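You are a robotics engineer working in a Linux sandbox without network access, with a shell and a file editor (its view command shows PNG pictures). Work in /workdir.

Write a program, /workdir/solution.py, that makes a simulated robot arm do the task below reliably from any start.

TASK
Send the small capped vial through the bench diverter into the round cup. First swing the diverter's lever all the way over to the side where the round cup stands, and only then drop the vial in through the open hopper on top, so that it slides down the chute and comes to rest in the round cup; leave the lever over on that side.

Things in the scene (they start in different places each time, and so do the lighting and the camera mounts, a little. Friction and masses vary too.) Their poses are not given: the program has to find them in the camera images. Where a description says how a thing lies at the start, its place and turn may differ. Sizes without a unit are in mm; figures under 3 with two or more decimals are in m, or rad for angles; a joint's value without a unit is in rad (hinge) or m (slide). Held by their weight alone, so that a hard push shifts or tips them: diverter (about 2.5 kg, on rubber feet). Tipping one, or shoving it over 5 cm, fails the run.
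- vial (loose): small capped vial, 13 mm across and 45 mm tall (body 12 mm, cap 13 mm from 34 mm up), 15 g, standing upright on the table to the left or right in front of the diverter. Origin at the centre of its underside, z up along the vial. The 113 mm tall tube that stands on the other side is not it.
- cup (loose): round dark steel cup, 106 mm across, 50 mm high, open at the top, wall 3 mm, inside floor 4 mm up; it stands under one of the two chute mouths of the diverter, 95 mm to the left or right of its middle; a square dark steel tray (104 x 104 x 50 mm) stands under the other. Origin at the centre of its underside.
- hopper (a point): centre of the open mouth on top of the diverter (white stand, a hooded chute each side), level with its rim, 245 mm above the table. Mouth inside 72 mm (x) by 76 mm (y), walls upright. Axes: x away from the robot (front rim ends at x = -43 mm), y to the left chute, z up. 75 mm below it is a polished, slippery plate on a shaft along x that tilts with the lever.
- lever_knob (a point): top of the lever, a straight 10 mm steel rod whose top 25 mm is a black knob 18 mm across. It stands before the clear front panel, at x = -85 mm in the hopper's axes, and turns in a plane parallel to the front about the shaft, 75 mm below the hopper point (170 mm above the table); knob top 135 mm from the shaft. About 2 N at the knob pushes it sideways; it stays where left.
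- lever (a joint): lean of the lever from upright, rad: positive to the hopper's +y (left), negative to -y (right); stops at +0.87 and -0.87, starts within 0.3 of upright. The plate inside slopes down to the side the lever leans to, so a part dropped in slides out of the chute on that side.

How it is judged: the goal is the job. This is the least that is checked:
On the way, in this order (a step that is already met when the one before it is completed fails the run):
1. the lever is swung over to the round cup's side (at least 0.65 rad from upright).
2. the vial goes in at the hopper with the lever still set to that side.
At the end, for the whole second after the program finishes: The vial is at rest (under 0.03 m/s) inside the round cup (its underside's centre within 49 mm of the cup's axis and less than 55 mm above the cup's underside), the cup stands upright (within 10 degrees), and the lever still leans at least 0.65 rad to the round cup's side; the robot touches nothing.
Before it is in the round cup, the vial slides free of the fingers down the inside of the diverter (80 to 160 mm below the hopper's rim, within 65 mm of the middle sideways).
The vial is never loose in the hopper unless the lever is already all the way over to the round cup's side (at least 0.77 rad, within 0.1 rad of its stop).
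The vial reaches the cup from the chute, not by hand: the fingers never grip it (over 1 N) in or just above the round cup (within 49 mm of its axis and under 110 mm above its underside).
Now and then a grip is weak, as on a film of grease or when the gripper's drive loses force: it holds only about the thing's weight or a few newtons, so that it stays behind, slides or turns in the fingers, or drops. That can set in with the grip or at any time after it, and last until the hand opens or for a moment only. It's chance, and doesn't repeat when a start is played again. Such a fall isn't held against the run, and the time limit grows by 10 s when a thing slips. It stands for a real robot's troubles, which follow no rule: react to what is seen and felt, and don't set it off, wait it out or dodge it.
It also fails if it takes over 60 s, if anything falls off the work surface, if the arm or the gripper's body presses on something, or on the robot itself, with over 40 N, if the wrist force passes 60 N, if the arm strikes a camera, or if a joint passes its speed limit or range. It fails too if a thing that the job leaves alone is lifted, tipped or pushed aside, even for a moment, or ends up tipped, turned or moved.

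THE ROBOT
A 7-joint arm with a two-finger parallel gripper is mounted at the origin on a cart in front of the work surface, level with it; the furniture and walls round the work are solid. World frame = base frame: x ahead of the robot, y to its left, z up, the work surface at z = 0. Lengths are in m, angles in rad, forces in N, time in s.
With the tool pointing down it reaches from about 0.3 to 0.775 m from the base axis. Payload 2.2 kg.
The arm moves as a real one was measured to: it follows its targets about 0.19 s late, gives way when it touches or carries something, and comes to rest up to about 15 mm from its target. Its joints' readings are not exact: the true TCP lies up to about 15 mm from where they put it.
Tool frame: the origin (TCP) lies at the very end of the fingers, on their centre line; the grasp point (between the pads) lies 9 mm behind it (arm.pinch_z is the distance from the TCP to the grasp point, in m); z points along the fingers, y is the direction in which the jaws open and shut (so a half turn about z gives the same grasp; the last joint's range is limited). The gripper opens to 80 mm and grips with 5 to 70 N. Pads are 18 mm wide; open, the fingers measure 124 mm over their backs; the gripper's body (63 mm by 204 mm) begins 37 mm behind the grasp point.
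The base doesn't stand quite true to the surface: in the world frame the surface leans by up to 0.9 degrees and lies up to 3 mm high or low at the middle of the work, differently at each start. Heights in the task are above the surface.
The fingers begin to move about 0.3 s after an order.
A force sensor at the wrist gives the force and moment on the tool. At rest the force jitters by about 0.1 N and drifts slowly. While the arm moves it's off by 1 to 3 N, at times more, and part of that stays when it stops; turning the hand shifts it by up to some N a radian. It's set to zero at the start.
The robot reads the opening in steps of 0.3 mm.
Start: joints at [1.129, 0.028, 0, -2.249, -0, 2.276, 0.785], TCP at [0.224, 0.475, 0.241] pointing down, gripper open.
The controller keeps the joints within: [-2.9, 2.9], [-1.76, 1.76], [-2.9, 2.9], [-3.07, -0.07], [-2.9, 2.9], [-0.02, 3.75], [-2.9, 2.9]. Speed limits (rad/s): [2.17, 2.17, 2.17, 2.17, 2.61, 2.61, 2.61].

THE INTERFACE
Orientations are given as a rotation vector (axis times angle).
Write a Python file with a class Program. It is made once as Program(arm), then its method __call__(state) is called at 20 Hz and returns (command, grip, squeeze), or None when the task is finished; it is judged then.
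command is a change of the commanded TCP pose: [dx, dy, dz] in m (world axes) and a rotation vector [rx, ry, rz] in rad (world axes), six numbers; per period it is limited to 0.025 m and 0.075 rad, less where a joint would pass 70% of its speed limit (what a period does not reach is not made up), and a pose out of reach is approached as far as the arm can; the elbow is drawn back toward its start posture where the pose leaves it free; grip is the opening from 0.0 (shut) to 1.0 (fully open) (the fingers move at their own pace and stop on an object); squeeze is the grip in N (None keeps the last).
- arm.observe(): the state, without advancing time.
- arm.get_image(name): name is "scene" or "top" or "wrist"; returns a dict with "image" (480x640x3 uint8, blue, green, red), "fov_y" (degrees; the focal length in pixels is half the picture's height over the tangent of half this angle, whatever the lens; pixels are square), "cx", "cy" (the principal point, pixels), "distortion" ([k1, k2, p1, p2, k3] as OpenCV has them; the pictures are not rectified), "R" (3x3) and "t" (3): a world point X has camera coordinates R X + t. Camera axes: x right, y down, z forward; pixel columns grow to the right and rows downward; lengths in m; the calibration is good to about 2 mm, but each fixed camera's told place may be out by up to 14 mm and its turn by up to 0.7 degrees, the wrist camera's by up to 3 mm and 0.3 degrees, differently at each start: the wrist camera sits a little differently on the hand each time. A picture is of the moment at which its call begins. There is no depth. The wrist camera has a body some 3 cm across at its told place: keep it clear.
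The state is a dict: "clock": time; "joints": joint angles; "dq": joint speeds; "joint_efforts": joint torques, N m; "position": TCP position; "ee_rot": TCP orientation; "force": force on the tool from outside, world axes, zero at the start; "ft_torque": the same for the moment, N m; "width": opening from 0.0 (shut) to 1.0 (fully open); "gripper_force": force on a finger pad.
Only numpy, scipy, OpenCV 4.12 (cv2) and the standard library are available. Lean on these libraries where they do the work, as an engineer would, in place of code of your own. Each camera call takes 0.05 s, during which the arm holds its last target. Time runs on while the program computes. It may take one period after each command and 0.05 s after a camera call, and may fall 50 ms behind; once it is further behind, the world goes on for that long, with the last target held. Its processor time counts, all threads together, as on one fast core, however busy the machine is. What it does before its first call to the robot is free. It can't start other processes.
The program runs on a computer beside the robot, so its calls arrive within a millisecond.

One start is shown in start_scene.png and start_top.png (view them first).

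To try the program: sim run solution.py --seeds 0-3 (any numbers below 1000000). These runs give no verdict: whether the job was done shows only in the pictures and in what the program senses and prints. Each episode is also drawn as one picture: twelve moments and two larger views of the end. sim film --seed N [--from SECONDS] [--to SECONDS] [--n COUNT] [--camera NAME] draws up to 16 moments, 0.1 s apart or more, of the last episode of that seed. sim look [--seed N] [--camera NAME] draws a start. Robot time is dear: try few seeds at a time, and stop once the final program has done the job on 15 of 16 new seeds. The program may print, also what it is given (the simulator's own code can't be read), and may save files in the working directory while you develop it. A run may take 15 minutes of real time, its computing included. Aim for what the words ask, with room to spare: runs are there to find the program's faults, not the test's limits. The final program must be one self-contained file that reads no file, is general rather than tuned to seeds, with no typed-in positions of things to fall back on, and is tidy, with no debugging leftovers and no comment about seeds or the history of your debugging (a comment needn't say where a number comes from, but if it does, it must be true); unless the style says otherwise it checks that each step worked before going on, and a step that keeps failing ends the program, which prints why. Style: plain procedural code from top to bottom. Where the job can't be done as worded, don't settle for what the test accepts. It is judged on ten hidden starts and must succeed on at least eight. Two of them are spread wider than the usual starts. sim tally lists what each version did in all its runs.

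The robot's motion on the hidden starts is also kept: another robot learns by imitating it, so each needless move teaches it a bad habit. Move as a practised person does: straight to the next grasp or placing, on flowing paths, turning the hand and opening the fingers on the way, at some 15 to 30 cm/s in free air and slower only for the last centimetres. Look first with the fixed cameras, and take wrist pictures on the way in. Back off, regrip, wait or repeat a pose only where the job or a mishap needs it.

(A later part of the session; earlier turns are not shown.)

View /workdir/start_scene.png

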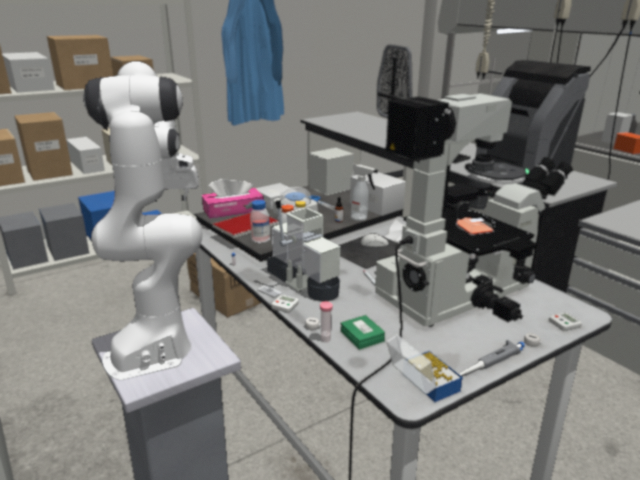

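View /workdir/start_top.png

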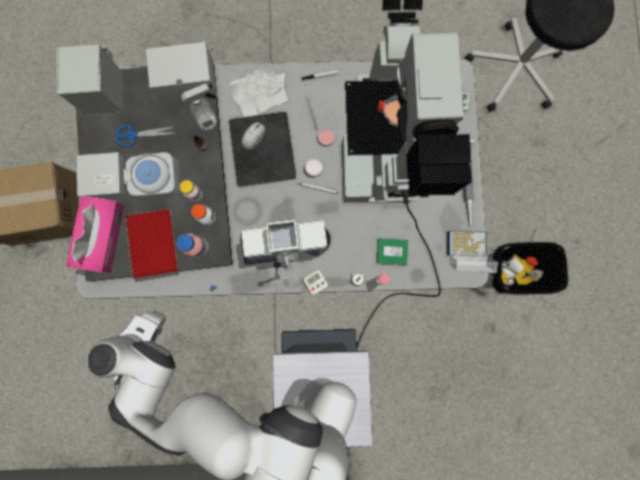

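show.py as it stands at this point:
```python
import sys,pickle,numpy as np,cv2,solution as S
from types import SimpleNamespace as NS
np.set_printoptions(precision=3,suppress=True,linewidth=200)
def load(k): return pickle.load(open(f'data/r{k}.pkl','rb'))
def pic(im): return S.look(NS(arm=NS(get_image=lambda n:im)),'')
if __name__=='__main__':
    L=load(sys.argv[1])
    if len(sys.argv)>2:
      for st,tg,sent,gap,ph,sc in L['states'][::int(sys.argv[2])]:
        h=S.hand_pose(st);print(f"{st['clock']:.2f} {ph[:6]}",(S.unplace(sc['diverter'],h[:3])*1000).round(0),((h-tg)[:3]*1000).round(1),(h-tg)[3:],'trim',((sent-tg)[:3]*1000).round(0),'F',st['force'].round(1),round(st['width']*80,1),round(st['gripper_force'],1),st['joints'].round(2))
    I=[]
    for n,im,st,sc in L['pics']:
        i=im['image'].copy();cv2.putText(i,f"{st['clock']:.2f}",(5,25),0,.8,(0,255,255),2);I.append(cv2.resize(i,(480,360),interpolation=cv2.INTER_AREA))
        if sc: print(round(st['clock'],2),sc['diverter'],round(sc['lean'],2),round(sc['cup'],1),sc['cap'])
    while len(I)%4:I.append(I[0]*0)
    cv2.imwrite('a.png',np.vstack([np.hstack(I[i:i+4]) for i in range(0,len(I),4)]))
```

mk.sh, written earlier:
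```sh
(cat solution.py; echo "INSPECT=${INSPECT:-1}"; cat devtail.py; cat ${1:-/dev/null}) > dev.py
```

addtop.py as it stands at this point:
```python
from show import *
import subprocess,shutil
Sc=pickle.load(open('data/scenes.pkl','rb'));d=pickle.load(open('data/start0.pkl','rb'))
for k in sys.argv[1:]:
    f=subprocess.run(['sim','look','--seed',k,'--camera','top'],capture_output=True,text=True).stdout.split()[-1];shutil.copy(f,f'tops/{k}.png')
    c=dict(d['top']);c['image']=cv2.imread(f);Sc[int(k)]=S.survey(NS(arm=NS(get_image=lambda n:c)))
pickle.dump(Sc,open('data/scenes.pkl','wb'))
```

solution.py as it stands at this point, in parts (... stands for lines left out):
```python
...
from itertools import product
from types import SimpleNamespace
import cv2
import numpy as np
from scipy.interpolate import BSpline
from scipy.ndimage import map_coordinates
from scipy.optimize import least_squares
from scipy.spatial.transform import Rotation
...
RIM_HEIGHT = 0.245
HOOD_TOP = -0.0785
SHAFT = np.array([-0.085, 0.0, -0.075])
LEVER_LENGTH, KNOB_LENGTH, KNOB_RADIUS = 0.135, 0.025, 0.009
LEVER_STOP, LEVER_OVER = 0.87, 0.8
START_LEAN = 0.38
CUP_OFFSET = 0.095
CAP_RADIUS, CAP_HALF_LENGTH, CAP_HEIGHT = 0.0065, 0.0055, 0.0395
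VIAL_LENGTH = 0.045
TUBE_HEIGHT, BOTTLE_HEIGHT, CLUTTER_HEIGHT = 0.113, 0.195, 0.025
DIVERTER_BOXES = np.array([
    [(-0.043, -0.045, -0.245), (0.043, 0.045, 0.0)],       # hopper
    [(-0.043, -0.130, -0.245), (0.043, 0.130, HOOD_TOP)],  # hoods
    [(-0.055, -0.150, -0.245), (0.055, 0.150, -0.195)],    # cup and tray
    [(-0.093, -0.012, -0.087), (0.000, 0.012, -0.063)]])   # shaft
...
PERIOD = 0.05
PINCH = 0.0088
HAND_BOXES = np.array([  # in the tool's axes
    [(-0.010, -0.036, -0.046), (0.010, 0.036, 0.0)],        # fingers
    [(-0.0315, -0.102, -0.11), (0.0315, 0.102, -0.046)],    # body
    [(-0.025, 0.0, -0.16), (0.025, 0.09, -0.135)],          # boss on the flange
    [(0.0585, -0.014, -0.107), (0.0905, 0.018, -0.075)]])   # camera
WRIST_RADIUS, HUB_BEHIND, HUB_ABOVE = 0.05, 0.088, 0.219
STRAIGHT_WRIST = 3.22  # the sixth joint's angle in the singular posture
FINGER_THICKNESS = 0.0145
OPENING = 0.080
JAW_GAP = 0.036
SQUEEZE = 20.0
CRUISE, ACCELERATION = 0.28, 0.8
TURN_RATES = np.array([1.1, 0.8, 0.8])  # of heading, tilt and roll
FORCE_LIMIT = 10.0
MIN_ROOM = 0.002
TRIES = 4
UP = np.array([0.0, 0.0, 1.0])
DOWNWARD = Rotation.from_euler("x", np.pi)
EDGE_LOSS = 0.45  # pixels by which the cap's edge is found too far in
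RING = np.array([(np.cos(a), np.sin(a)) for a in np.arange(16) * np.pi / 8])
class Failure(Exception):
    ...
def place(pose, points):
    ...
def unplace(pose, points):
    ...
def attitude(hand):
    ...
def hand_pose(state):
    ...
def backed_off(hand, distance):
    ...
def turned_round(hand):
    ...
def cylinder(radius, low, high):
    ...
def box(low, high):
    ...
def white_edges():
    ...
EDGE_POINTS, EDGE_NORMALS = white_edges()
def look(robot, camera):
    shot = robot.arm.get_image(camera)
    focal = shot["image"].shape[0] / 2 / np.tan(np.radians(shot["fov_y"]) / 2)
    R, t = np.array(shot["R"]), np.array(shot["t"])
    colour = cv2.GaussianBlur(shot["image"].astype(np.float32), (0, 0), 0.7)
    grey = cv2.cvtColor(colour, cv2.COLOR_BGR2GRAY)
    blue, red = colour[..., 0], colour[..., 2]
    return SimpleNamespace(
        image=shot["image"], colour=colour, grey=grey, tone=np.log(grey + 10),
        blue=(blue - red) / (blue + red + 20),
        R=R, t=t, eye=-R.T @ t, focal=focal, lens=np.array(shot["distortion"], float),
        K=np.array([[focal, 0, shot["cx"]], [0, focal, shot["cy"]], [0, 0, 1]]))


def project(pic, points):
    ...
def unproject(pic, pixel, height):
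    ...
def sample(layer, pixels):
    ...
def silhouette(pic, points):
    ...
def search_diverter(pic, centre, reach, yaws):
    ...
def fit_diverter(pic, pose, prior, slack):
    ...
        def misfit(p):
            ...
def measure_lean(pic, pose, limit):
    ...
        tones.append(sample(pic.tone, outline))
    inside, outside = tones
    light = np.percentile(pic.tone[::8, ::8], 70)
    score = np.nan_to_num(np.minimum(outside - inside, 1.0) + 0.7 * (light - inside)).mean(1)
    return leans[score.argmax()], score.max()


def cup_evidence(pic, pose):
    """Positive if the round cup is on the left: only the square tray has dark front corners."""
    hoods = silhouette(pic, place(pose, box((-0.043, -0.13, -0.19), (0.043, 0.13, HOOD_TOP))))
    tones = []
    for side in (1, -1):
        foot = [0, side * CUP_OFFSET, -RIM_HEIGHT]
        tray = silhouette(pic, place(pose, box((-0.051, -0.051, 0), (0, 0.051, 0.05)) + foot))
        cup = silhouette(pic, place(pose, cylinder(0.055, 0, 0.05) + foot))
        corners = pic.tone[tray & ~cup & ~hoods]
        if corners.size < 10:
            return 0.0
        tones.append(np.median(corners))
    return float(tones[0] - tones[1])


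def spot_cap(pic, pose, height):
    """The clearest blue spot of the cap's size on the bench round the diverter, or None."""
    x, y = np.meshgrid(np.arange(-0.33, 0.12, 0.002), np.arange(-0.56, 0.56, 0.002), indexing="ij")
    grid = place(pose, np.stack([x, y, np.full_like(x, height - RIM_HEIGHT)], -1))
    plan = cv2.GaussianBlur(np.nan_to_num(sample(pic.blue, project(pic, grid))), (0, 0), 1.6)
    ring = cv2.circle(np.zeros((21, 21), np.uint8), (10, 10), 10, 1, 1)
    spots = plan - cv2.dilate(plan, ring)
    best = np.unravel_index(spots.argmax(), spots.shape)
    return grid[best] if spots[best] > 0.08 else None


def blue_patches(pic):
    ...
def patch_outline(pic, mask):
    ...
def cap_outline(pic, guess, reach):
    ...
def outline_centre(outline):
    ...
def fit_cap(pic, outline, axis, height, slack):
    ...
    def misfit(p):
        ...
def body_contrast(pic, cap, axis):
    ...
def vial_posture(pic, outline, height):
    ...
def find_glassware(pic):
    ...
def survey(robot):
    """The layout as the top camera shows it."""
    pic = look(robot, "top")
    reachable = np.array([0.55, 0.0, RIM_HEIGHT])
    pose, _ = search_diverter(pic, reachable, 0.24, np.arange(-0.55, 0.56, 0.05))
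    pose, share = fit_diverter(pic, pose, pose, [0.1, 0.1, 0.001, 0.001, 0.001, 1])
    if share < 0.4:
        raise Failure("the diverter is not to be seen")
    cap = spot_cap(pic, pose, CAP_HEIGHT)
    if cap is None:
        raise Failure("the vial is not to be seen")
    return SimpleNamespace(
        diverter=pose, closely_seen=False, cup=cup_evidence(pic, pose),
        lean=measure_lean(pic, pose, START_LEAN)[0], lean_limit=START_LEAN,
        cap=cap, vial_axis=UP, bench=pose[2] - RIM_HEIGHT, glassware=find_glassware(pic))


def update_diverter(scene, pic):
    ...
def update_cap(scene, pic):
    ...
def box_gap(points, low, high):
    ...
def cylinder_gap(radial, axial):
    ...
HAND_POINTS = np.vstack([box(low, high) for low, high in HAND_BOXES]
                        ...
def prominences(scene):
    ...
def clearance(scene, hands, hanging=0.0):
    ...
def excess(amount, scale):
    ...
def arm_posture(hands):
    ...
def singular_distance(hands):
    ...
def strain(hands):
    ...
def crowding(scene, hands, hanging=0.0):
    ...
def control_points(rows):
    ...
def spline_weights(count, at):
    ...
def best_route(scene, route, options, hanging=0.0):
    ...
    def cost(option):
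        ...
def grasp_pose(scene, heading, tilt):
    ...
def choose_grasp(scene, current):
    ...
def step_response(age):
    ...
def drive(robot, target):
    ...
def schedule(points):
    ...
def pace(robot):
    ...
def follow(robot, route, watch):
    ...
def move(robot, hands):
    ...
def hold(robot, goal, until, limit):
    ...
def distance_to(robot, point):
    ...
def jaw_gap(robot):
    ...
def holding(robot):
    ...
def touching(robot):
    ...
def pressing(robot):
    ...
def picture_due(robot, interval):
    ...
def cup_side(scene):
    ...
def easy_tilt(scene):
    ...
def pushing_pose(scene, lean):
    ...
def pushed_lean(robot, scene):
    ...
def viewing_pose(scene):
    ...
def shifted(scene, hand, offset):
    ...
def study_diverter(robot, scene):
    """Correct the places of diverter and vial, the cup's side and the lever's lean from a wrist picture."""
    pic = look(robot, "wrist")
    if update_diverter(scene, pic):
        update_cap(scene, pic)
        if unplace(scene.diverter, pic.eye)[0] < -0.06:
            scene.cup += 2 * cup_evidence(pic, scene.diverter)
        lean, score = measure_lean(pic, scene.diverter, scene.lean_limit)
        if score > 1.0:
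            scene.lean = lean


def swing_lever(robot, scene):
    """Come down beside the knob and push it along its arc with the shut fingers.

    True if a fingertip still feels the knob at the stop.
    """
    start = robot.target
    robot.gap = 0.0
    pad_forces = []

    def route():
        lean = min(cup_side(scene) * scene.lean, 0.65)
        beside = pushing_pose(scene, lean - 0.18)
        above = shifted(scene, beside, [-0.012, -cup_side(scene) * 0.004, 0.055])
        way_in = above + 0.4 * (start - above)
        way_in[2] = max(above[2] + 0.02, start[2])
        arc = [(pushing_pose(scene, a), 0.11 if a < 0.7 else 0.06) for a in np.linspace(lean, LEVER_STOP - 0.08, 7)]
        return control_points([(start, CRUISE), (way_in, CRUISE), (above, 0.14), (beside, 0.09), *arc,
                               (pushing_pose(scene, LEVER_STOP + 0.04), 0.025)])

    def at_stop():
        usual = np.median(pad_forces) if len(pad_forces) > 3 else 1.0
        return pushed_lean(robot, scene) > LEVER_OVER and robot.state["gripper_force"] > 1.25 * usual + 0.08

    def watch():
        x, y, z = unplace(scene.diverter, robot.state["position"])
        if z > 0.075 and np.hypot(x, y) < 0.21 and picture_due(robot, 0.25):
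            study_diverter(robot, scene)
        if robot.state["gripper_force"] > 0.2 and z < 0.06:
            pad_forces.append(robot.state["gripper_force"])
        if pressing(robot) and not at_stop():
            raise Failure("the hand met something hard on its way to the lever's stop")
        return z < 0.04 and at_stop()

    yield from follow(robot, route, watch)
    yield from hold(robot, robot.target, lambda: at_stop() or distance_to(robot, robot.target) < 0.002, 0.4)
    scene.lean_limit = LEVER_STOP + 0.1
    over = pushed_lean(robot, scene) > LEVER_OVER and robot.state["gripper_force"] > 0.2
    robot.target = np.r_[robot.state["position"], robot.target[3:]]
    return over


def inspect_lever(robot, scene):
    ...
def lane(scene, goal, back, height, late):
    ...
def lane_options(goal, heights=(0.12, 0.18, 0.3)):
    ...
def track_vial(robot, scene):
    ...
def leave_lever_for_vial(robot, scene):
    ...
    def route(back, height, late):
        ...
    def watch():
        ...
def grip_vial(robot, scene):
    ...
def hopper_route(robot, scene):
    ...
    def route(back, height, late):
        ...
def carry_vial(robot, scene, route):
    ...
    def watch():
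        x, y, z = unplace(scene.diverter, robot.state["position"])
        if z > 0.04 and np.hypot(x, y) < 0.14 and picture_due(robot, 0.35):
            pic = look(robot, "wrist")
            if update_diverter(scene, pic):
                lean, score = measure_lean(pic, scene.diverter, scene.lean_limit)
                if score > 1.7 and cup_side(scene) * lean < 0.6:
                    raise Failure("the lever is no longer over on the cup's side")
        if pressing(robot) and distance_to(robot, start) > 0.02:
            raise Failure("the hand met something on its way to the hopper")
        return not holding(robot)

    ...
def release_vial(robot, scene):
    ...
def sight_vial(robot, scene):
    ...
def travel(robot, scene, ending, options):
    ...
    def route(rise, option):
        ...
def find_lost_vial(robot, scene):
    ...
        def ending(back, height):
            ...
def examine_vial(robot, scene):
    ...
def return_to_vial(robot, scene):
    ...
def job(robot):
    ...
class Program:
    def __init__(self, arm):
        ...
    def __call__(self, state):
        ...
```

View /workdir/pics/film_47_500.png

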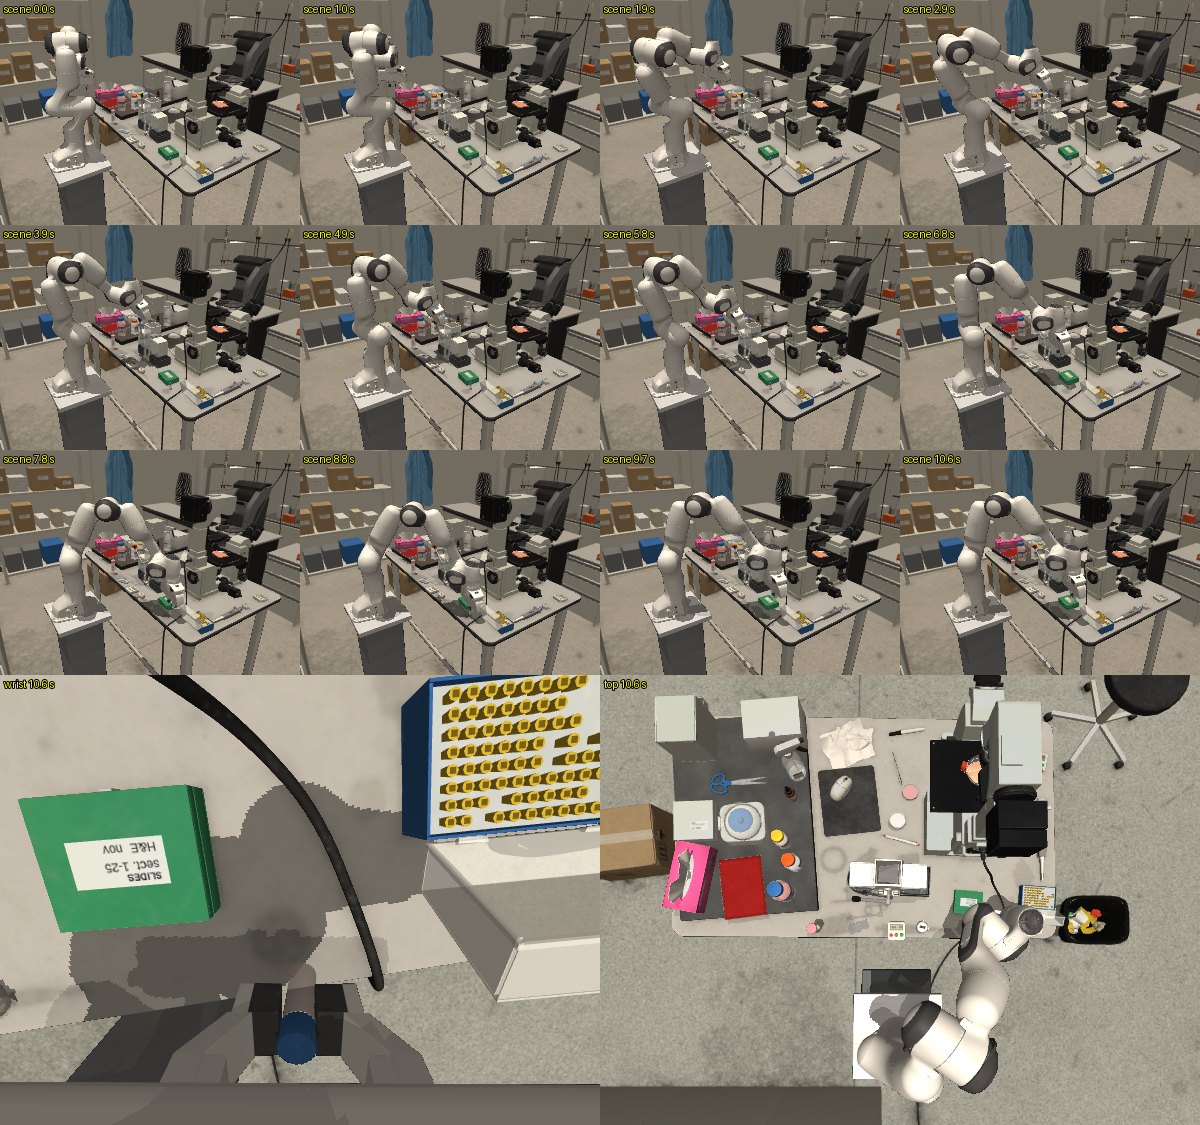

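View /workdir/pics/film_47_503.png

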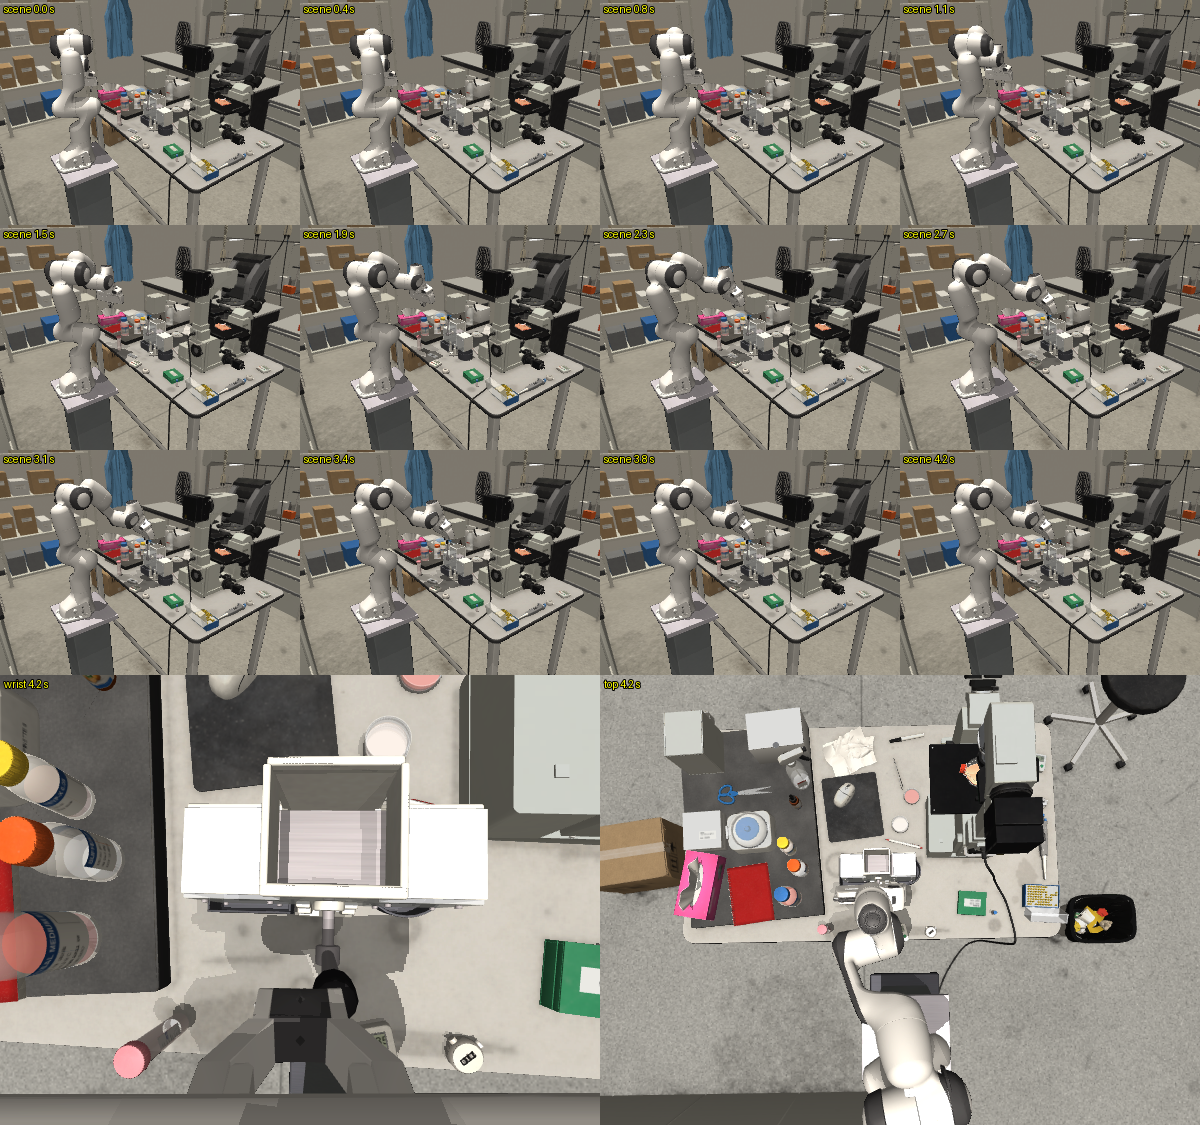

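```bash
cd /workdir && INSPECT=0 sh mk.sh; sim run dev.py --seeds 503; python3 show.py 27 1 | cut -c1-150 | tail -38; python3 t11.py 27; cat t11.py; python3 addtop.py 500 501 502 503
```

View /workdir/a.png

```text
seed 503: ran (4.1 s, 0.05 s of it while the program computed)
  peaks (forces smoothed over 0.04 s; joint_speed as a share of its limit): {'wrist_N': 20.13, 'joint_speed': 0.26}
  printed:
    Stopped: the hand met something hard on its way to the lever's stop.
    END at 2.7
    log 27
seed 503 drawn, picture: /workdir/pics/film_48_503.png
1 run
0.95 swing_ [-278.  289.   58.] [-32.8  53.9 -23.4] [ 0.172 -0.059  0.007] trim [-14.  -2.  -0.] F [-0.9 -0.4 -0.1] 29.7 0.0 [ 0.99 -0.23 -0.11 -2.4  
1.00 swing_ [-271.  278.   63.] [-34.1  53.  -22.4] [ 0.172 -0.058  0.007] trim [-14.  -2.  -1.] F [-0.1 -0.4  0.1] 24.6 0.0 [ 0.97 -0.25 -0.11 -2.41 
1.05 swing_ [-265.  267.   69.] [-35.5  52.  -21.4] [ 0.172 -0.057  0.006] trim [-15.  -2.  -1.] F [-0.3  0.3  0.7] 19.6 0.0 [ 0.95 -0.28 -0.12 -2.43 
1.10 swing_ [-259.  256.   73.] [-36.9  51.2 -20.7] [ 0.173 -0.057  0.006] trim [-15.  -1.  -1.] F [-0.1  0.6  1. ] 14.8 0.0 [ 0.93 -0.3  -0.13 -2.44 
1.15 swing_ [-253.  246.   78.] [-38.   50.4 -19.9] [ 0.172 -0.057  0.005] trim [-15.  -1.  -1.] F [ 0.3 -0.   0.6] 9.8 0.0 [ 0.91 -0.32 -0.13 -2.45 -
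1.20 swing_ [-247.  235.   82.] [-39.1  49.8 -19.1] [ 0.172 -0.057  0.005] trim [-15.  -1.  -2.] F [0.3 0.7 0.1] 4.8 0.0 [ 0.9  -0.34 -0.14 -2.46 -0.0
1.25 swing_ [-240.  225.   86.] [-40.   49.1 -18.2] [ 0.171 -0.058  0.004] trim [-14.  -0.  -2.] F [0.4 0.4 0.6] 1.8 0.0 [ 0.88 -0.36 -0.14 -2.46 -0.0
1.30 swing_ [-234.  214.   90.] [-40.6  48.3 -17.2] [ 0.17  -0.059  0.004] trim [-14.   0.  -2.] F [ 0.9 -0.1 -0.1] 0.5 0.0 [ 0.86 -0.37 -0.15 -2.47 -
1.35 swing_ [-227.  204.   94.] [-41.1  47.7 -16. ] [ 0.169 -0.06   0.003] trim [-14.   1.  -2.] F [ 0.2 -0.5  0.3] 0.5 0.0 [ 0.84 -0.39 -0.16 -2.47 -
1.40 swing_ [-220.  194.   98.] [-41.3  47.  -14.5] [ 0.167 -0.061  0.003] trim [-13.   1.  -2.] F [-0.1 -0.5  0.4] 0.5 0.0 [ 0.82 -0.4  -0.16 -2.48 -
1.45 swing_ [-213.  184.  101.] [-41.2  46.3 -12.7] [ 0.165 -0.06   0.002] trim [-13.   2.  -2.] F [-0.3 -0.2  0.6] 0.5 0.0 [ 0.8  -0.41 -0.17 -2.48 -
1.50 swing_ [-206.  174.  104.] [-40.9  45.9 -10.7] [ 0.164 -0.059  0.002] trim [-13.   2.  -2.] F [0.3 0.5 0.7] 0.5 0.0 [ 0.77 -0.42 -0.17 -2.48 -0.0
1.55 swing_ [-199.  165.  107.] [-40.4  45.4  -8.3] [ 0.161 -0.057  0.002] trim [-12.   3.  -2.] F [ 1.1  0.2 -0. ] 0.5 0.0 [ 0.75 -0.42 -0.18 -2.48 -
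1.60 swing_ [-192.  155.  110.] [-39.7  44.8  -5.5] [ 0.158 -0.054  0.002] trim [-12.   3.  -2.] F [ 0.4  0.2 -0.4] 0.5 0.0 [ 0.73 -0.43 -0.18 -2.48 -
1.65 swing_ [-184.  146.  112.] [-38.8  43.9  -2.5] [ 0.154 -0.052  0.001] trim [-12.   3.  -2.] F [0.  0.2 0.5] 0.5 0.0 [ 0.71 -0.43 -0.19 -2.49 -0.1
1.70 swing_ [-177.  137.  113.] [-37.7  42.9   0.3] [ 0.15  -0.049  0.001] trim [-11.   4.  -2.] F [-0.  -0.5  0.5] 0.5 0.0 [ 0.69 -0.43 -0.19 -2.49 -
1.75 swing_ [-171.  129.  114.] [-36.7  41.7   2.7] [ 0.145 -0.046  0.001] trim [-11.   4.  -2.] F [ 0.4 -0.3  1.2] 0.5 0.0 [ 0.67 -0.43 -0.19 -2.49 -
1.80 swing_ [-184.  133.  111.] [-47.6  51.    4.6] [ 0.159 -0.064  0.002] trim [-11.   5.  -2.] F [0.1 0.7 0.1] 0.5 0.0 [ 0.66 -0.43 -0.2  -2.49 -0.1
1.90 swing_ [-173.  116.  110.] [-46.   43.4   5.3] [ 0.126 -0.061  0.002] trim [-10.   4.  -2.] F [ 1.6 -0.4 -0.3] 0.5 0.0 [ 0.62 -0.43 -0.21 -2.5  -
1.95 swing_ [-168.  109.  109.] [-49.4  44.2   6.1] [ 0.124 -0.067  0.003] trim [-9.  4. -2.] F [ 0.3  0.2 -0.6] 0.5 0.0 [ 0.6  -0.43 -0.21 -2.5  -0.1
2.00 swing_ [-162.  102.  109.] [-50.   44.2   8.1] [ 0.118 -0.063  0.003] trim [-8.  5. -2.] F [-0.4  1.2  0.2] 0.5 0.0 [ 0.59 -0.43 -0.21 -2.5  -0.1
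2.05 swing_ [-155.   96.  108.] [-52.7  80.7  15.9] [ 0.125 -0.059  0.003] trim [-13.  26.   2.] F [-0.   1.   0.5] 0.5 0.0 [ 0.57 -0.42 -0.22 -2.5  -
2.15 swing_ [-139.   78.  106.] [-41.4  89.4  18.4] [ 0.092 -0.034  0.005] trim [-12.  30.   2.] F [ 1.5 -1.   0.8] 0.5 0.0 [ 0.54 -0.4  -0.23 -2.5  -
2.20 swing_ [-133.   69.  103.] [-39.3  99.1  20.7] [ 0.082 -0.032  0.005] trim [-11.  26.   2.] F [ 0.6  0.1 -0.5] 0.5 0.0 [ 0.52 -0.39 -0.24 -2.5  -
2.25 swing_ [-127.   60.  100.] [-36.8 101.4  23.3] [ 0.071 -0.03   0.002] trim [-7. 15.  1.] F [0.3 1.7 0.2] 0.5 0.0 [ 0.51 -0.38 -0.25 -2.5  -0.15  
2.30 swing_ [-119.   46.  101.] [-33.   62.5  30.7] [ 0.054 -0.026 -0.002] trim [-3.  7. -2.] F [ 0.1  2.3 -0.5] 0.5 0.0 [ 0.49 -0.37 -0.26 -2.5  -0.1
2.40 swing_ [-107.   11.   93.] [-20.9  10.9  28.5] [ 0.02  -0.016 -0.006] trim [-3.  8. -1.] F [ 0.6 -0.   0.4] 0.5 0.0 [ 0.45 -0.34 -0.29 -2.5  -0.1
2.45 swing_ [-102.   -7.   89.] [-16.6 -17.2  29. ] [ 0.005 -0.013 -0.005] trim [-3.  9. -1.] F [ 0.7 -2.6  0.5] 0.5 0.0 [ 0.43 -0.33 -0.3  -2.5  -0.1
2.50 swing_ [-98. -18.  85.] [-13.3 -33.7  29.1] [-0.007 -0.007 -0.004] trim [-2.  9. -0.] F [ 1.5 -5.9  0.3] 0.5 0.0 [ 0.41 -0.32 -0.31 -2.51 -0.19  
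2.55 swing_ [-93. -25.  81.] [-10.7 -37.2  30.2] [-0.012 -0.    -0.005] trim [-2.  9. -0.] F [ 1.6 -4.8  0.4] 0.5 0.0 [ 0.41 -0.3  -0.31 -2.51 -0.19  
2.65 swing_ [-89.  -9.  70.] [ -6.7 -21.8  20. ] [ 0.001  0.005 -0.01 ] trim [-1.  6. -1.] F [ 0.6 -0.6 -0.1] 0.5 0.0 [ 0.42 -0.27 -0.29 -2.51 -0.18  
2.70  [-89.   1.  65.] [ -6.  -11.5  14.7] [ 0.009  0.004 -0.013] trim [-1.  6. -1.] F [-19.4  -5.   30.4] 0.5 21.5 [ 0.42 -0.25 -0.28 -2.51 -0.17  2.
1.8 [ 0.586  0.082  0.244 -0.     0.    -0.003] -0.11 -0.5 [ 0.429 -0.328  0.039]
2.05 [ 0.609  0.07   0.252 -0.002 -0.02   0.005] -0.11 -0.8 [ 0.459 -0.341  0.044]
2.3 [ 0.609  0.069  0.251  0.005 -0.014  0.008] -0.1 0.3 [ 0.459 -0.341  0.041]
2.55 [ 0.607  0.07   0.249 -0.    -0.023  0.006] -0.12 -1.2 [ 0.458 -0.341  0.04 ]
2.7 [ 0.605  0.075  0.247 -0.009 -0.021  0.011] -0.1 -1.2 [ 0.457 -0.338  0.042]
2.75 [ 0.605  0.075  0.247 -0.009 -0.021  0.011] -0.1 -1.2 [ 0.457 -0.338  0.042]
27 1.8 [-0.164  0.12   0.114] True 0.036 [ 0.609  0.07   0.252 -0.002 -0.02   0.005] 0.45 [0.96 0.91] -0.16
27 2.05 [-0.155  0.093  0.109] True 0.026 [ 0.609  0.069  0.251  0.005 -0.014  0.008] 0.56 [-0.12  1.5 ] 0.41
27 2.3 [-0.122  0.048  0.097] True 0.023 [ 0.607  0.07   0.249 -0.    -0.023  0.006] 0.85 [-0.15  1.49] -0.75
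27 2.55 [-0.095 -0.02   0.08 ] True 0.025 [ 0.605  0.075  0.247 -0.009 -0.021  0.011] 0.9 [-0.1   2.15] -0.89
from show import *;import time
o=[]
for k in sys.argv[1:]:
  L=load(k)
  for n,im,st,sc in L['pics']:
    if n!='wrist' or st["clock"]>L["end"] or S.unplace(sc['diverter'],st['position'])[2]<-.0: continue
    p=pic(im);s=NS(**sc);old=s.diverter
    t0=time.time();ok=S.update_diverter(s,p);pose=round(time.time()-t0,3)
    p2,sh=S.fit_diverter(p,s.diverter,old,[0.02, 0.02, 0.005, 0.008, 0.008, 0.05]);l=S.measure_lean(p,p2,.97)
    print(k,round(st['clock'],2),S.unplace(old,st['position']),ok,pose,s.diverter,round(sh,2),np.round(l,2),round(S.cup_evidence(p,p2),2))
    i=im['image'].copy();kn=S.cylinder(.009,.11,.135)@S.Rotation.from_rotvec([l[0],0,0]).as_matrix()+S.SHAFT
    for u in S.project(p,S.place(p2,np.vstack([S.EDGE_POINTS.reshape(-1,3),kn]))): cv2.circle(i,tuple(np.rint(u).astype(int)),1,(0,0,255),-1)
    cv2.putText(i,f"{k} {st['clock']:.2f}",(5,25),0,.8,(0,255,255),2);o.append(i[:380])
while len(o)%3:o.append(o[0]*0)
cv2.imwrite('a.png',np.vstack([np.hstack(o[i:i+3]) for i in range(0,len(o),3)]))
```

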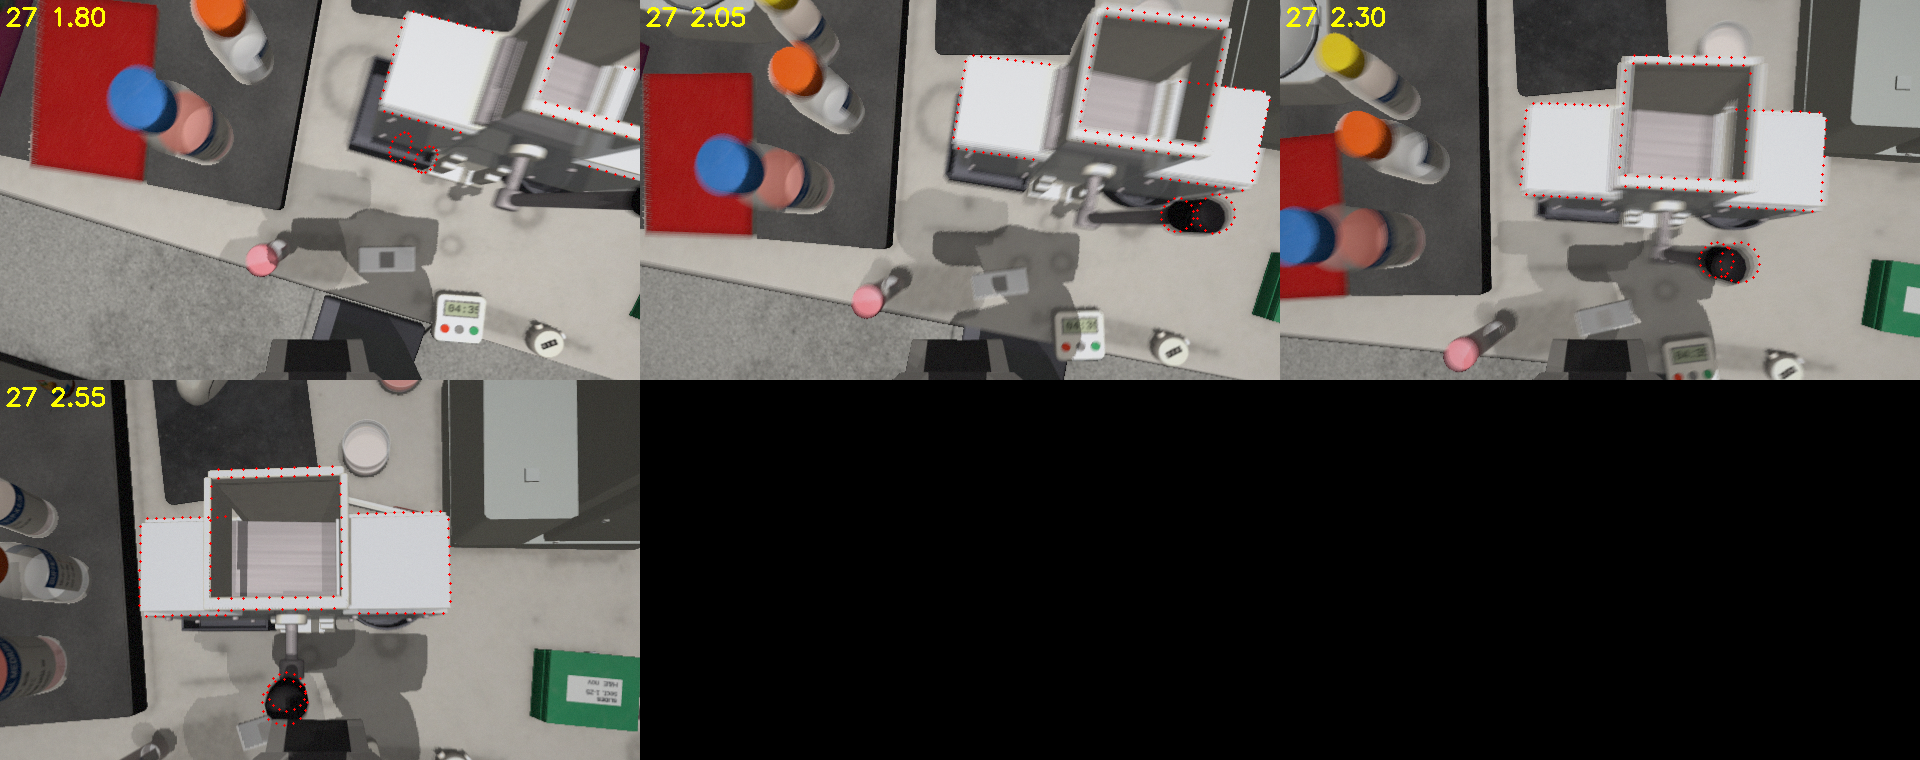

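```bash
cd /workdir && python3 - <<'E'
s=open('solution.py').read()
s=s.replace('''    hoods = silhouette(pic, place(pose, box((-0.043, -0.13, -0.19), (0.043, 0.13, HOOD_TOP))))
''','''    hoods = silhouette(pic, place(pose, box((-0.043, -0.13, -0.19), (0.043, 0.13, HOOD_TOP))))
    hoods |= silhouette(pic, place(pose, box(*DIVERTER_BOXES[0])))
''')
open('sol2.py','w').write(s)
E
cat > t23.py <<'E'
from show import *
import sol2,glob
for k in range(28):
    L=load(k);o=[];fin=L['states'][-1][5];sg=np.sign(fin['cup'])
    for n,im,st,sc in L['pics']:
        if st['clock']>3.5 or (n=='wrist' and sc is None): continue
        p=pic(im)
        if n=='top':
            if st['clock']>1: continue
            s=S.survey(NS(arm=NS(get_image=lambda n:im)));o.append(f'top {sg*s.cup:.2f}/{sg*sol2.cup_evidence(p,s.diverter):.2f} |');continue
        s=NS(**sc)
        if S.update_diverter(s,p):
            e=S.unplace(s.diverter,p.eye);o.append(f'({e[0]:.2f},{e[1]:.2f}) {sg*S.cup_evidence(p,s.diverter):.2f}/{sg*sol2.cup_evidence(p,s.diverter):.2f}')
    print(k,sg,*o)
Sc=pickle.load(open('data/scenes.pkl','rb'));d=pickle.load(open('data/start0.pkl','rb'));V=[]
for k,sc in Sc.items():
    c=dict(d['top']);c['image']=cv2.imread(f'tops/{k}.png');V.append((round(abs(sc.cup),2),round(sol2.cup_evidence(pic(c),sc.diverter)*np.sign(sc.cup),2),k))
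print(sorted(V)[:14])
E
OMP_NUM_THREADS=1 python3 t23.py | sed 's/np.float64//g'
```

```text
0 1.0 top 0.52/0.54 | (-0.14,0.03) 1.07/1.16 (-0.11,-0.03) 1.37/1.37
1 1.0 top 0.65/0.66 | (-0.15,0.04) 1.17/1.20 (-0.12,-0.02) 1.11/1.11
2 -1.0 top 0.46/0.49 | (-0.11,0.07) 0.68/0.71 (-0.08,0.02) 1.17/1.17
3 1.0 top 0.39/0.43 | (-0.14,0.03) 0.65/0.64 (-0.11,-0.03) 0.55/0.55
4 1.0 top 0.65/0.66 | (-0.15,0.04) 1.16/1.20 (-0.12,-0.02) 1.11/1.11
5 -1.0 top 0.54/0.54 | (-0.09,0.10) 0.89/0.86
6 -1.0 top 0.63/0.63 | (-0.10,0.08) 0.73/0.72 (-0.07,0.04) 0.70/0.70
7 1.0 top 0.69/0.71 | (-0.14,0.01) 1.03/1.02 (-0.11,-0.05) 0.96/0.97
8 1.0 top 0.69/0.71 | (-0.13,0.01) 1.00/1.01 (-0.10,-0.03) 0.81/0.86 (-0.08,-0.05) 0.93/0.94
9 -1.0 top 0.46/0.46 | (-0.11,0.14) 1.02/1.07 (-0.08,0.10) 0.85/0.85 (-0.06,0.06) 0.70/0.70
10 -1.0 top 0.21/0.23 | (-0.11,0.14) 1.09/1.10 (-0.08,0.09) 1.04/1.07 (-0.06,0.03) 0.74/0.74 (-0.05,0.01) 0.86/0.86
11 1.0 top 0.85/0.86 | (-0.12,0.09) 1.38/1.43 (-0.09,0.02) 1.08/1.10 (-0.06,-0.03) 0.99/1.00
12 -1.0 top 0.67/0.67 | (-0.10,0.16) 1.14/1.11 (-0.09,0.11) 1.13/1.12 (-0.07,0.08) 1.15/1.14
13 -1.0 top 0.21/0.23 | (-0.11,0.14) 1.08/1.07 (-0.08,0.09) 1.05/1.06 (-0.06,0.03) 0.75/0.75 (-0.05,0.01) 0.86/0.86
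14 1.0 top 0.69/0.71 | (-0.13,0.01) 1.00/1.02 (-0.10,-0.03) 0.80/0.85 (-0.08,-0.05) 0.93/0.94
15 -1.0 top 0.54/0.54 | (-0.08,0.15) 0.79/0.74 (-0.07,0.10) 0.89/0.87 (-0.05,0.07) 0.88/0.88
16 -1.0 top 0.62/0.60 | (-0.12,0.12) 0.77/0.49 (-0.07,0.06) 0.66/0.65
17 1.0 top 0.18/0.18 | (-0.13,0.13) 0.55/0.55 (-0.11,0.08) 0.60/0.62 (-0.09,0.01) 0.63/0.61 (-0.07,-0.03) 0.47/0.47 (-0.05,-0.05) 0.46/0.46
18 1.0 top 0.65/0.65 | (-0.14,0.10) 0.88/0.95 (-0.12,0.05) 1.39/1.32 (-0.10,0.01) 1.16/1.15 (-0.07,-0.02) 0.98/0.98
19 1.0 top 0.69/0.71 | (-0.13,0.01) 1.00/1.02 (-0.10,-0.03) 0.80/0.85 (-0.08,-0.05) 0.93/0.94
20 1.0 top 0.68/0.69 | (-0.10,0.06) 1.06/1.07 (-0.08,0.01) 0.49/0.51 (-0.06,-0.03) 0.47/0.47 (-0.04,-0.05) 0.43/0.43
21 1.0 top 0.69/0.71 | (-0.13,0.01) 1.00/1.02 (-0.10,-0.03) 0.80/0.85 (-0.08,-0.05) 0.93/0.94
22 1.0 top 0.22/0.23 | (-0.09,0.04) 1.39/1.43 (-0.07,-0.01) 1.34/1.34 (-0.05,-0.05) 1.20/1.20
23 1.0 top 0.48/0.49 | (-0.12,0.08) 1.14/1.71 (-0.10,0.02) 1.02/1.01 (-0.07,-0.02) 0.85/0.96 (-0.05,-0.05) 0.96/0.96
24 1.0 top 0.22/0.23 | (-0.09,0.04) 1.42/1.42 (-0.07,-0.01) 1.34/1.33 (-0.05,-0.05) 1.18/1.19
25 -1.0 top 0.55/0.55 | (-0.11,0.14) 1.26/1.21 (-0.09,0.09) 1.11/1.13 (-0.07,0.04) 1.10/1.10 (-0.05,0.01) 1.00/0.99
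26 -1.0 top 0.58/0.57 | (-0.08,0.18) 0.77/0.76 (-0.07,0.11) 0.86/0.86 (-0.06,0.05) 0.86/0.86 (-0.05,0.03) 0.95/0.95
27 -1.0 top 0.51/0.50 | (-0.13,0.14) 0.16/-0.04 (-0.11,0.09) -0.56/-0.82 (-0.08,0.04) 0.72/0.72 (-0.06,-0.03) 0.89/0.89 (-0.06,-0.00) 1.01/1.00
[(0.03, (0.07), 219), (0.16, (0.15), 143), (0.17, (0.17), 500), (0.18, (0.17), 166), (0.19, (0.25), 24), (0.2, (0.21), 183), (0.21, (0.2), 208), (0.21, (0.21), 101), (0.23, (0.21), 178), (0.23, (0.23), 216), (0.23, (0.24), 213), (0.24, (0.24), 136), (0.24, (0.24), 148), (0.27, (0.27), 161)]
```

```bash
cd /workdir && python3 - <<'E'
s=open('solution.py').read()
a=s.index("def cup_evidence(");b=s.index("def spot_cap(")
s=s[:a]+'''def cup_evidence(pic, pose, lean):
    """Positive if the round cup is on the left: only the square tray has dark front corners."""
    lever = cylinder(KNOB_RADIUS + 0.005, 0, LEVER_LENGTH + 0.005) @ Rotation.from_rotvec([lean, 0, 0]).as_matrix()
    in_front = (lever + SHAFT, box(*DIVERTER_BOXES[0]), box((-0.043, -0.13, -0.19), (0.043, 0.13, HOOD_TOP)))
    hidden = np.any([silhouette(pic, place(pose, part)) for part in in_front], axis=0)
    tones = []
    for side in (1, -1):
        foot = [0, side * CUP_OFFSET, -RIM_HEIGHT]
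        tray = silhouette(pic, place(pose, box((-0.051, -0.051, 0), (0, 0.051, 0.05)) + foot))
        cup = silhouette(pic, place(pose, cylinder(0.055, 0, 0.05) + foot))
        corners = pic.tone[tray & ~cup & ~hidden]
        if corners.size < 10:
            return 0.0
        tones.append(np.median(corners))
    return float(tones[0] - tones[1])


'''+s[b:]
s=s.replace('''    return SimpleNamespace(
        diverter=pose, closely_seen=False, cup=cup_evidence(pic, pose),
        lean=measure_lean(pic, pose, START_LEAN)[0], lean_limit=START_LEAN,
''','''    lean, _ = measure_lean(pic, pose, START_LEAN)
    return SimpleNamespace(
        diverter=pose, closely_seen=False, cup=cup_evidence(pic, pose, lean), lean=lean, lean_limit=START_LEAN,
''')
s=s.replace('''        if unplace(scene.diverter, pic.eye)[0] < -0.06:
            scene.cup += 2 * cup_evidence(pic, scene.diverter)
        lean, score = measure_lean(pic, scene.diverter, scene.lean_limit)
        if score > 1.0:
            scene.lean = lean
''','''        lean, score = measure_lean(pic, scene.diverter, scene.lean_limit)
        if score > 1.0:
            scene.lean = lean
        x, y, _ = unplace(scene.diverter, pic.eye)
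        if x < -0.045 and abs(y) < 0.12:
            scene.cup += cup_evidence(pic, scene.diverter, scene.lean)
''')
s=s.replace('''    True if a fingertip still feels the knob at the stop.
    """
    start = robot.target
''','''    True if a fingertip still feels the knob at the stop. The move is broken off above the knob
    if a closer look puts the cup on the other side.
    """
    start, side = robot.target, cup_side(scene)
''')
s=s.replace("lean = min(cup_side(scene) * scene.lean, 0.65)","lean = min(side * scene.lean, 0.65)").replace("[-0.012, -cup_side(scene) * 0.004, 0.055]","[-0.012, -side * 0.004, 0.055]")
s=s.replace("        return z < 0.04 and at_stop()\n","        return cup_side(scene) != side or z < 0.04 and at_stop()\n")
open('solution.py','w').write(s)
E
cat > t23.py <<'E'
from show import *
for k in range(28):
    L=load(k);o=[];fin=L['states'][-1][5];sg=np.sign(fin['cup'])
    for n,im,st,sc in L['pics']:
        if st['clock']>3.5 or (n=='wrist' and sc is None): continue
        p=pic(im)
        if n=='top':
            if st['clock']>1: continue
            s=S.survey(NS(arm=NS(get_image=lambda n:im)));o.append(f'top {sg*s.cup:.2f} |');continue
        if 'bench' not in sc and not o: break
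        c=s.cup;S.study_diverter(NS(arm=NS(get_image=lambda n:im)),s);e=S.unplace(s.diverter,p.eye);o.append(f'({e[0]:.2f},{e[1]:.2f}) {sg*S.cup_evidence(p,s.diverter,s.lean):.2f}'+'*'*(c!=s.cup))
    print(k,sg,*o)
Sc=pickle.load(open('data/scenes.pkl','rb'));d=pickle.load(open('data/start0.pkl','rb'));V=[]
for k,sc in Sc.items():
    c=dict(d['top']);c['image']=cv2.imread(f'tops/{k}.png');V.append((round(S.cup_evidence(pic(c),sc.diverter,sc.lean)*np.sign(sc.cup),2),k))
print(sorted(V)[:14])
E
OMP_NUM_THREADS=1 python3 t23.py | sed 's/np.float64//g'
python3 - <<'E'
from show import *
d=pickle.load(open('data/start0.pkl','rb'));o=[]
for k in (500,503,183,180,106,158,219,143):
    i=cv2.imread(f'tops/{k}.png');o.append(cv2.resize(i[190:310,370:530] if k not in(219,143) else i[180:300,230:390],None,fx=3,fy=3,interpolation=cv2.INTER_CUBIC))
cv2.imwrite('a.png',np.vstack([np.hstack(o[:4]),np.hstack(o[4:])]))
Sc=pickle.load(open('data/scenes.pkl','rb'));print(sorted([(round(s.cap[1],3),round(s.cap[0],3),k) for k,s in Sc.items()])[:14])
E
```

View /workdir/a.png

```text
0 1.0 top 0.54 | (-0.16,0.10) 0.07 (-0.14,0.03) 1.30* (-0.11,-0.03) 1.22*
1 1.0 top 0.66 | (-0.16,0.11) -0.01 (-0.15,0.05) 1.19* (-0.12,-0.02) 1.13*
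2 -1.0 top 0.49 | (-0.13,0.14) 0.01 (-0.11,0.07) 1.03* (-0.08,0.02) 1.16*
3 1.0 top 0.59 | (-0.16,0.11) -0.32 (-0.14,0.03) 0.64* (-0.11,-0.03) 0.95*
4 1.0 top 0.66 | (-0.16,0.11) -0.00 (-0.15,0.05) 1.18* (-0.12,-0.02) 1.11*
5 -1.0 top 0.54 | (-0.10,0.18) 0.21 (-0.09,0.10) 0.84*
6 -1.0 top 0.60 | (-0.13,0.14) 0.60 (-0.10,0.08) 0.70* (-0.07,0.03) 0.72*
7 1.0 top 0.71 | (-0.16,0.09) 0.44 (-0.14,0.01) 1.02* (-0.10,-0.05) 0.93*
8 1.0 top 0.71 | (-0.15,0.08) 0.44 (-0.13,0.01) 0.98* (-0.10,-0.03) 0.97* (-0.08,-0.05) 0.94*
9 -1.0 top 0.46 | (-0.11,0.14) 1.07 (-0.08,0.10) 0.85* (-0.06,0.06) 0.70*
10 -1.0 top 0.23 | (-0.11,0.14) 0.76 (-0.08,0.09) 1.07* (-0.06,0.03) 0.74* (-0.05,0.01) 0.86*
11 1.0 top 0.86 | (-0.12,0.13) 0.29 (-0.12,0.09) 0.00 (-0.09,0.02) 1.14* (-0.06,-0.03) 1.00*
12 -1.0 top 0.67 | (-0.10,0.16) 1.13 (-0.09,0.11) 1.12* (-0.07,0.08) 1.14*
13 -1.0 top 0.23 | (-0.11,0.14) 0.76 (-0.08,0.09) 1.06* (-0.06,0.03) 0.75* (-0.05,0.01) 0.86*
14 1.0 top 0.71 | (-0.15,0.08) 0.44 (-0.13,0.01) 0.98* (-0.10,-0.03) 0.97* (-0.08,-0.05) 0.94*
15 -1.0 top 0.54 | (-0.08,0.15) 0.74 (-0.07,0.10) 0.87* (-0.05,0.07) 0.88*
16 -1.0 top 0.52 | (-0.12,0.12) 0.90 (-0.09,0.09) 0.84 (-0.07,0.06) 0.65*
17 1.0 top 0.18 | (-0.13,0.13) 1.06 (-0.11,0.08) -0.56* (-0.09,0.01) 0.55* (-0.07,-0.03) 0.47* (-0.05,-0.05) 0.46*
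18 1.0 top 0.70 | (-0.14,0.10) 1.28* (-0.12,0.05) 1.24* (-0.10,0.01) 1.16* (-0.07,-0.02) 0.98*
19 1.0 top 0.71 | (-0.15,0.08) 0.44 (-0.13,0.01) 0.98* (-0.10,-0.03) 0.97* (-0.08,-0.05) 0.94*
20 1.0 top 0.69 | (-0.13,0.12) 0.01 (-0.10,0.06) 0.97* (-0.08,0.01) 0.51* (-0.06,-0.03) 0.47* (-0.04,-0.05) 0.43
21 1.0 top 0.71 | (-0.15,0.08) 0.44 (-0.13,0.01) 0.98* (-0.10,-0.03) 0.97* (-0.08,-0.05) 0.94*
22 1.0 top 0.23 | (-0.11,0.14) 0.47 (-0.09,0.08) 0.46 (-0.09,0.04) 1.49* (-0.07,-0.01) 1.34* (-0.05,-0.05) 1.20*
23 1.0 top 0.49 | (-0.11,0.13) -0.02 (-0.12,0.08) 0.00 (-0.10,0.02) 1.02* (-0.07,-0.02) 0.96* (-0.05,-0.05) 0.96*
24 1.0 top 0.23 | (-0.11,0.14) 0.47 (-0.09,0.08) 0.46 (-0.09,0.04) 1.47* (-0.07,-0.01) 1.33* (-0.05,-0.05) 1.19*
25 -1.0 top 0.70 | (-0.11,0.14) 0.39 (-0.09,0.09) 1.13* (-0.07,0.04) 1.10* (-0.05,0.01) 0.99*
26 -1.0 top 0.57 | (-0.08,0.18) 0.76 (-0.07,0.11) 0.86* (-0.06,0.05) 0.86* (-0.05,0.03) 0.95*
27 -1.0 top 0.50 | (-0.13,0.14) 0.80 (-0.11,0.09) 0.51* (-0.08,0.04) 0.72* (-0.06,-0.03) 0.89* (-0.06,-0.00) 1.00*
[((0.07), 219), ((0.15), 143), ((0.17), 166), ((0.17), 500), ((0.2), 208), ((0.21), 183), ((0.23), 178), ((0.23), 216), ((0.24), 136), ((0.24), 148), ((0.24), 213), ((0.25), 24), ((0.25), 197), ((0.27), 161)]
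[(np.float64(-0.346), np.float64(0.397), 216), (np.float64(-0.331), np.float64(0.441), 107), (np.float64(-0.318), np.float64(0.474), 503), (np.float64(-0.317), np.float64(0.413), 137), (np.float64(-0.315), np.float64(0.403), 173), (np.float64(-0.314), np.float64(0.403), 140), (np.float64(-0.31), np.float64(0.381), 196), (np.float64(-0.308), np.float64(0.395), 158), (np.float64(-0.307), np.float64(0.459), 500), (np.float64(-0.304), np.float64(0.382), 197), (np.float64(-0.301), np.float64(0.373), 101), (np.float64(-0.3), np.float64(0.41), 203), (np.float64(-0.299), np.float64(0.412), 217), (np.float64(-0.29), np.float64(0.438), 106)]
```

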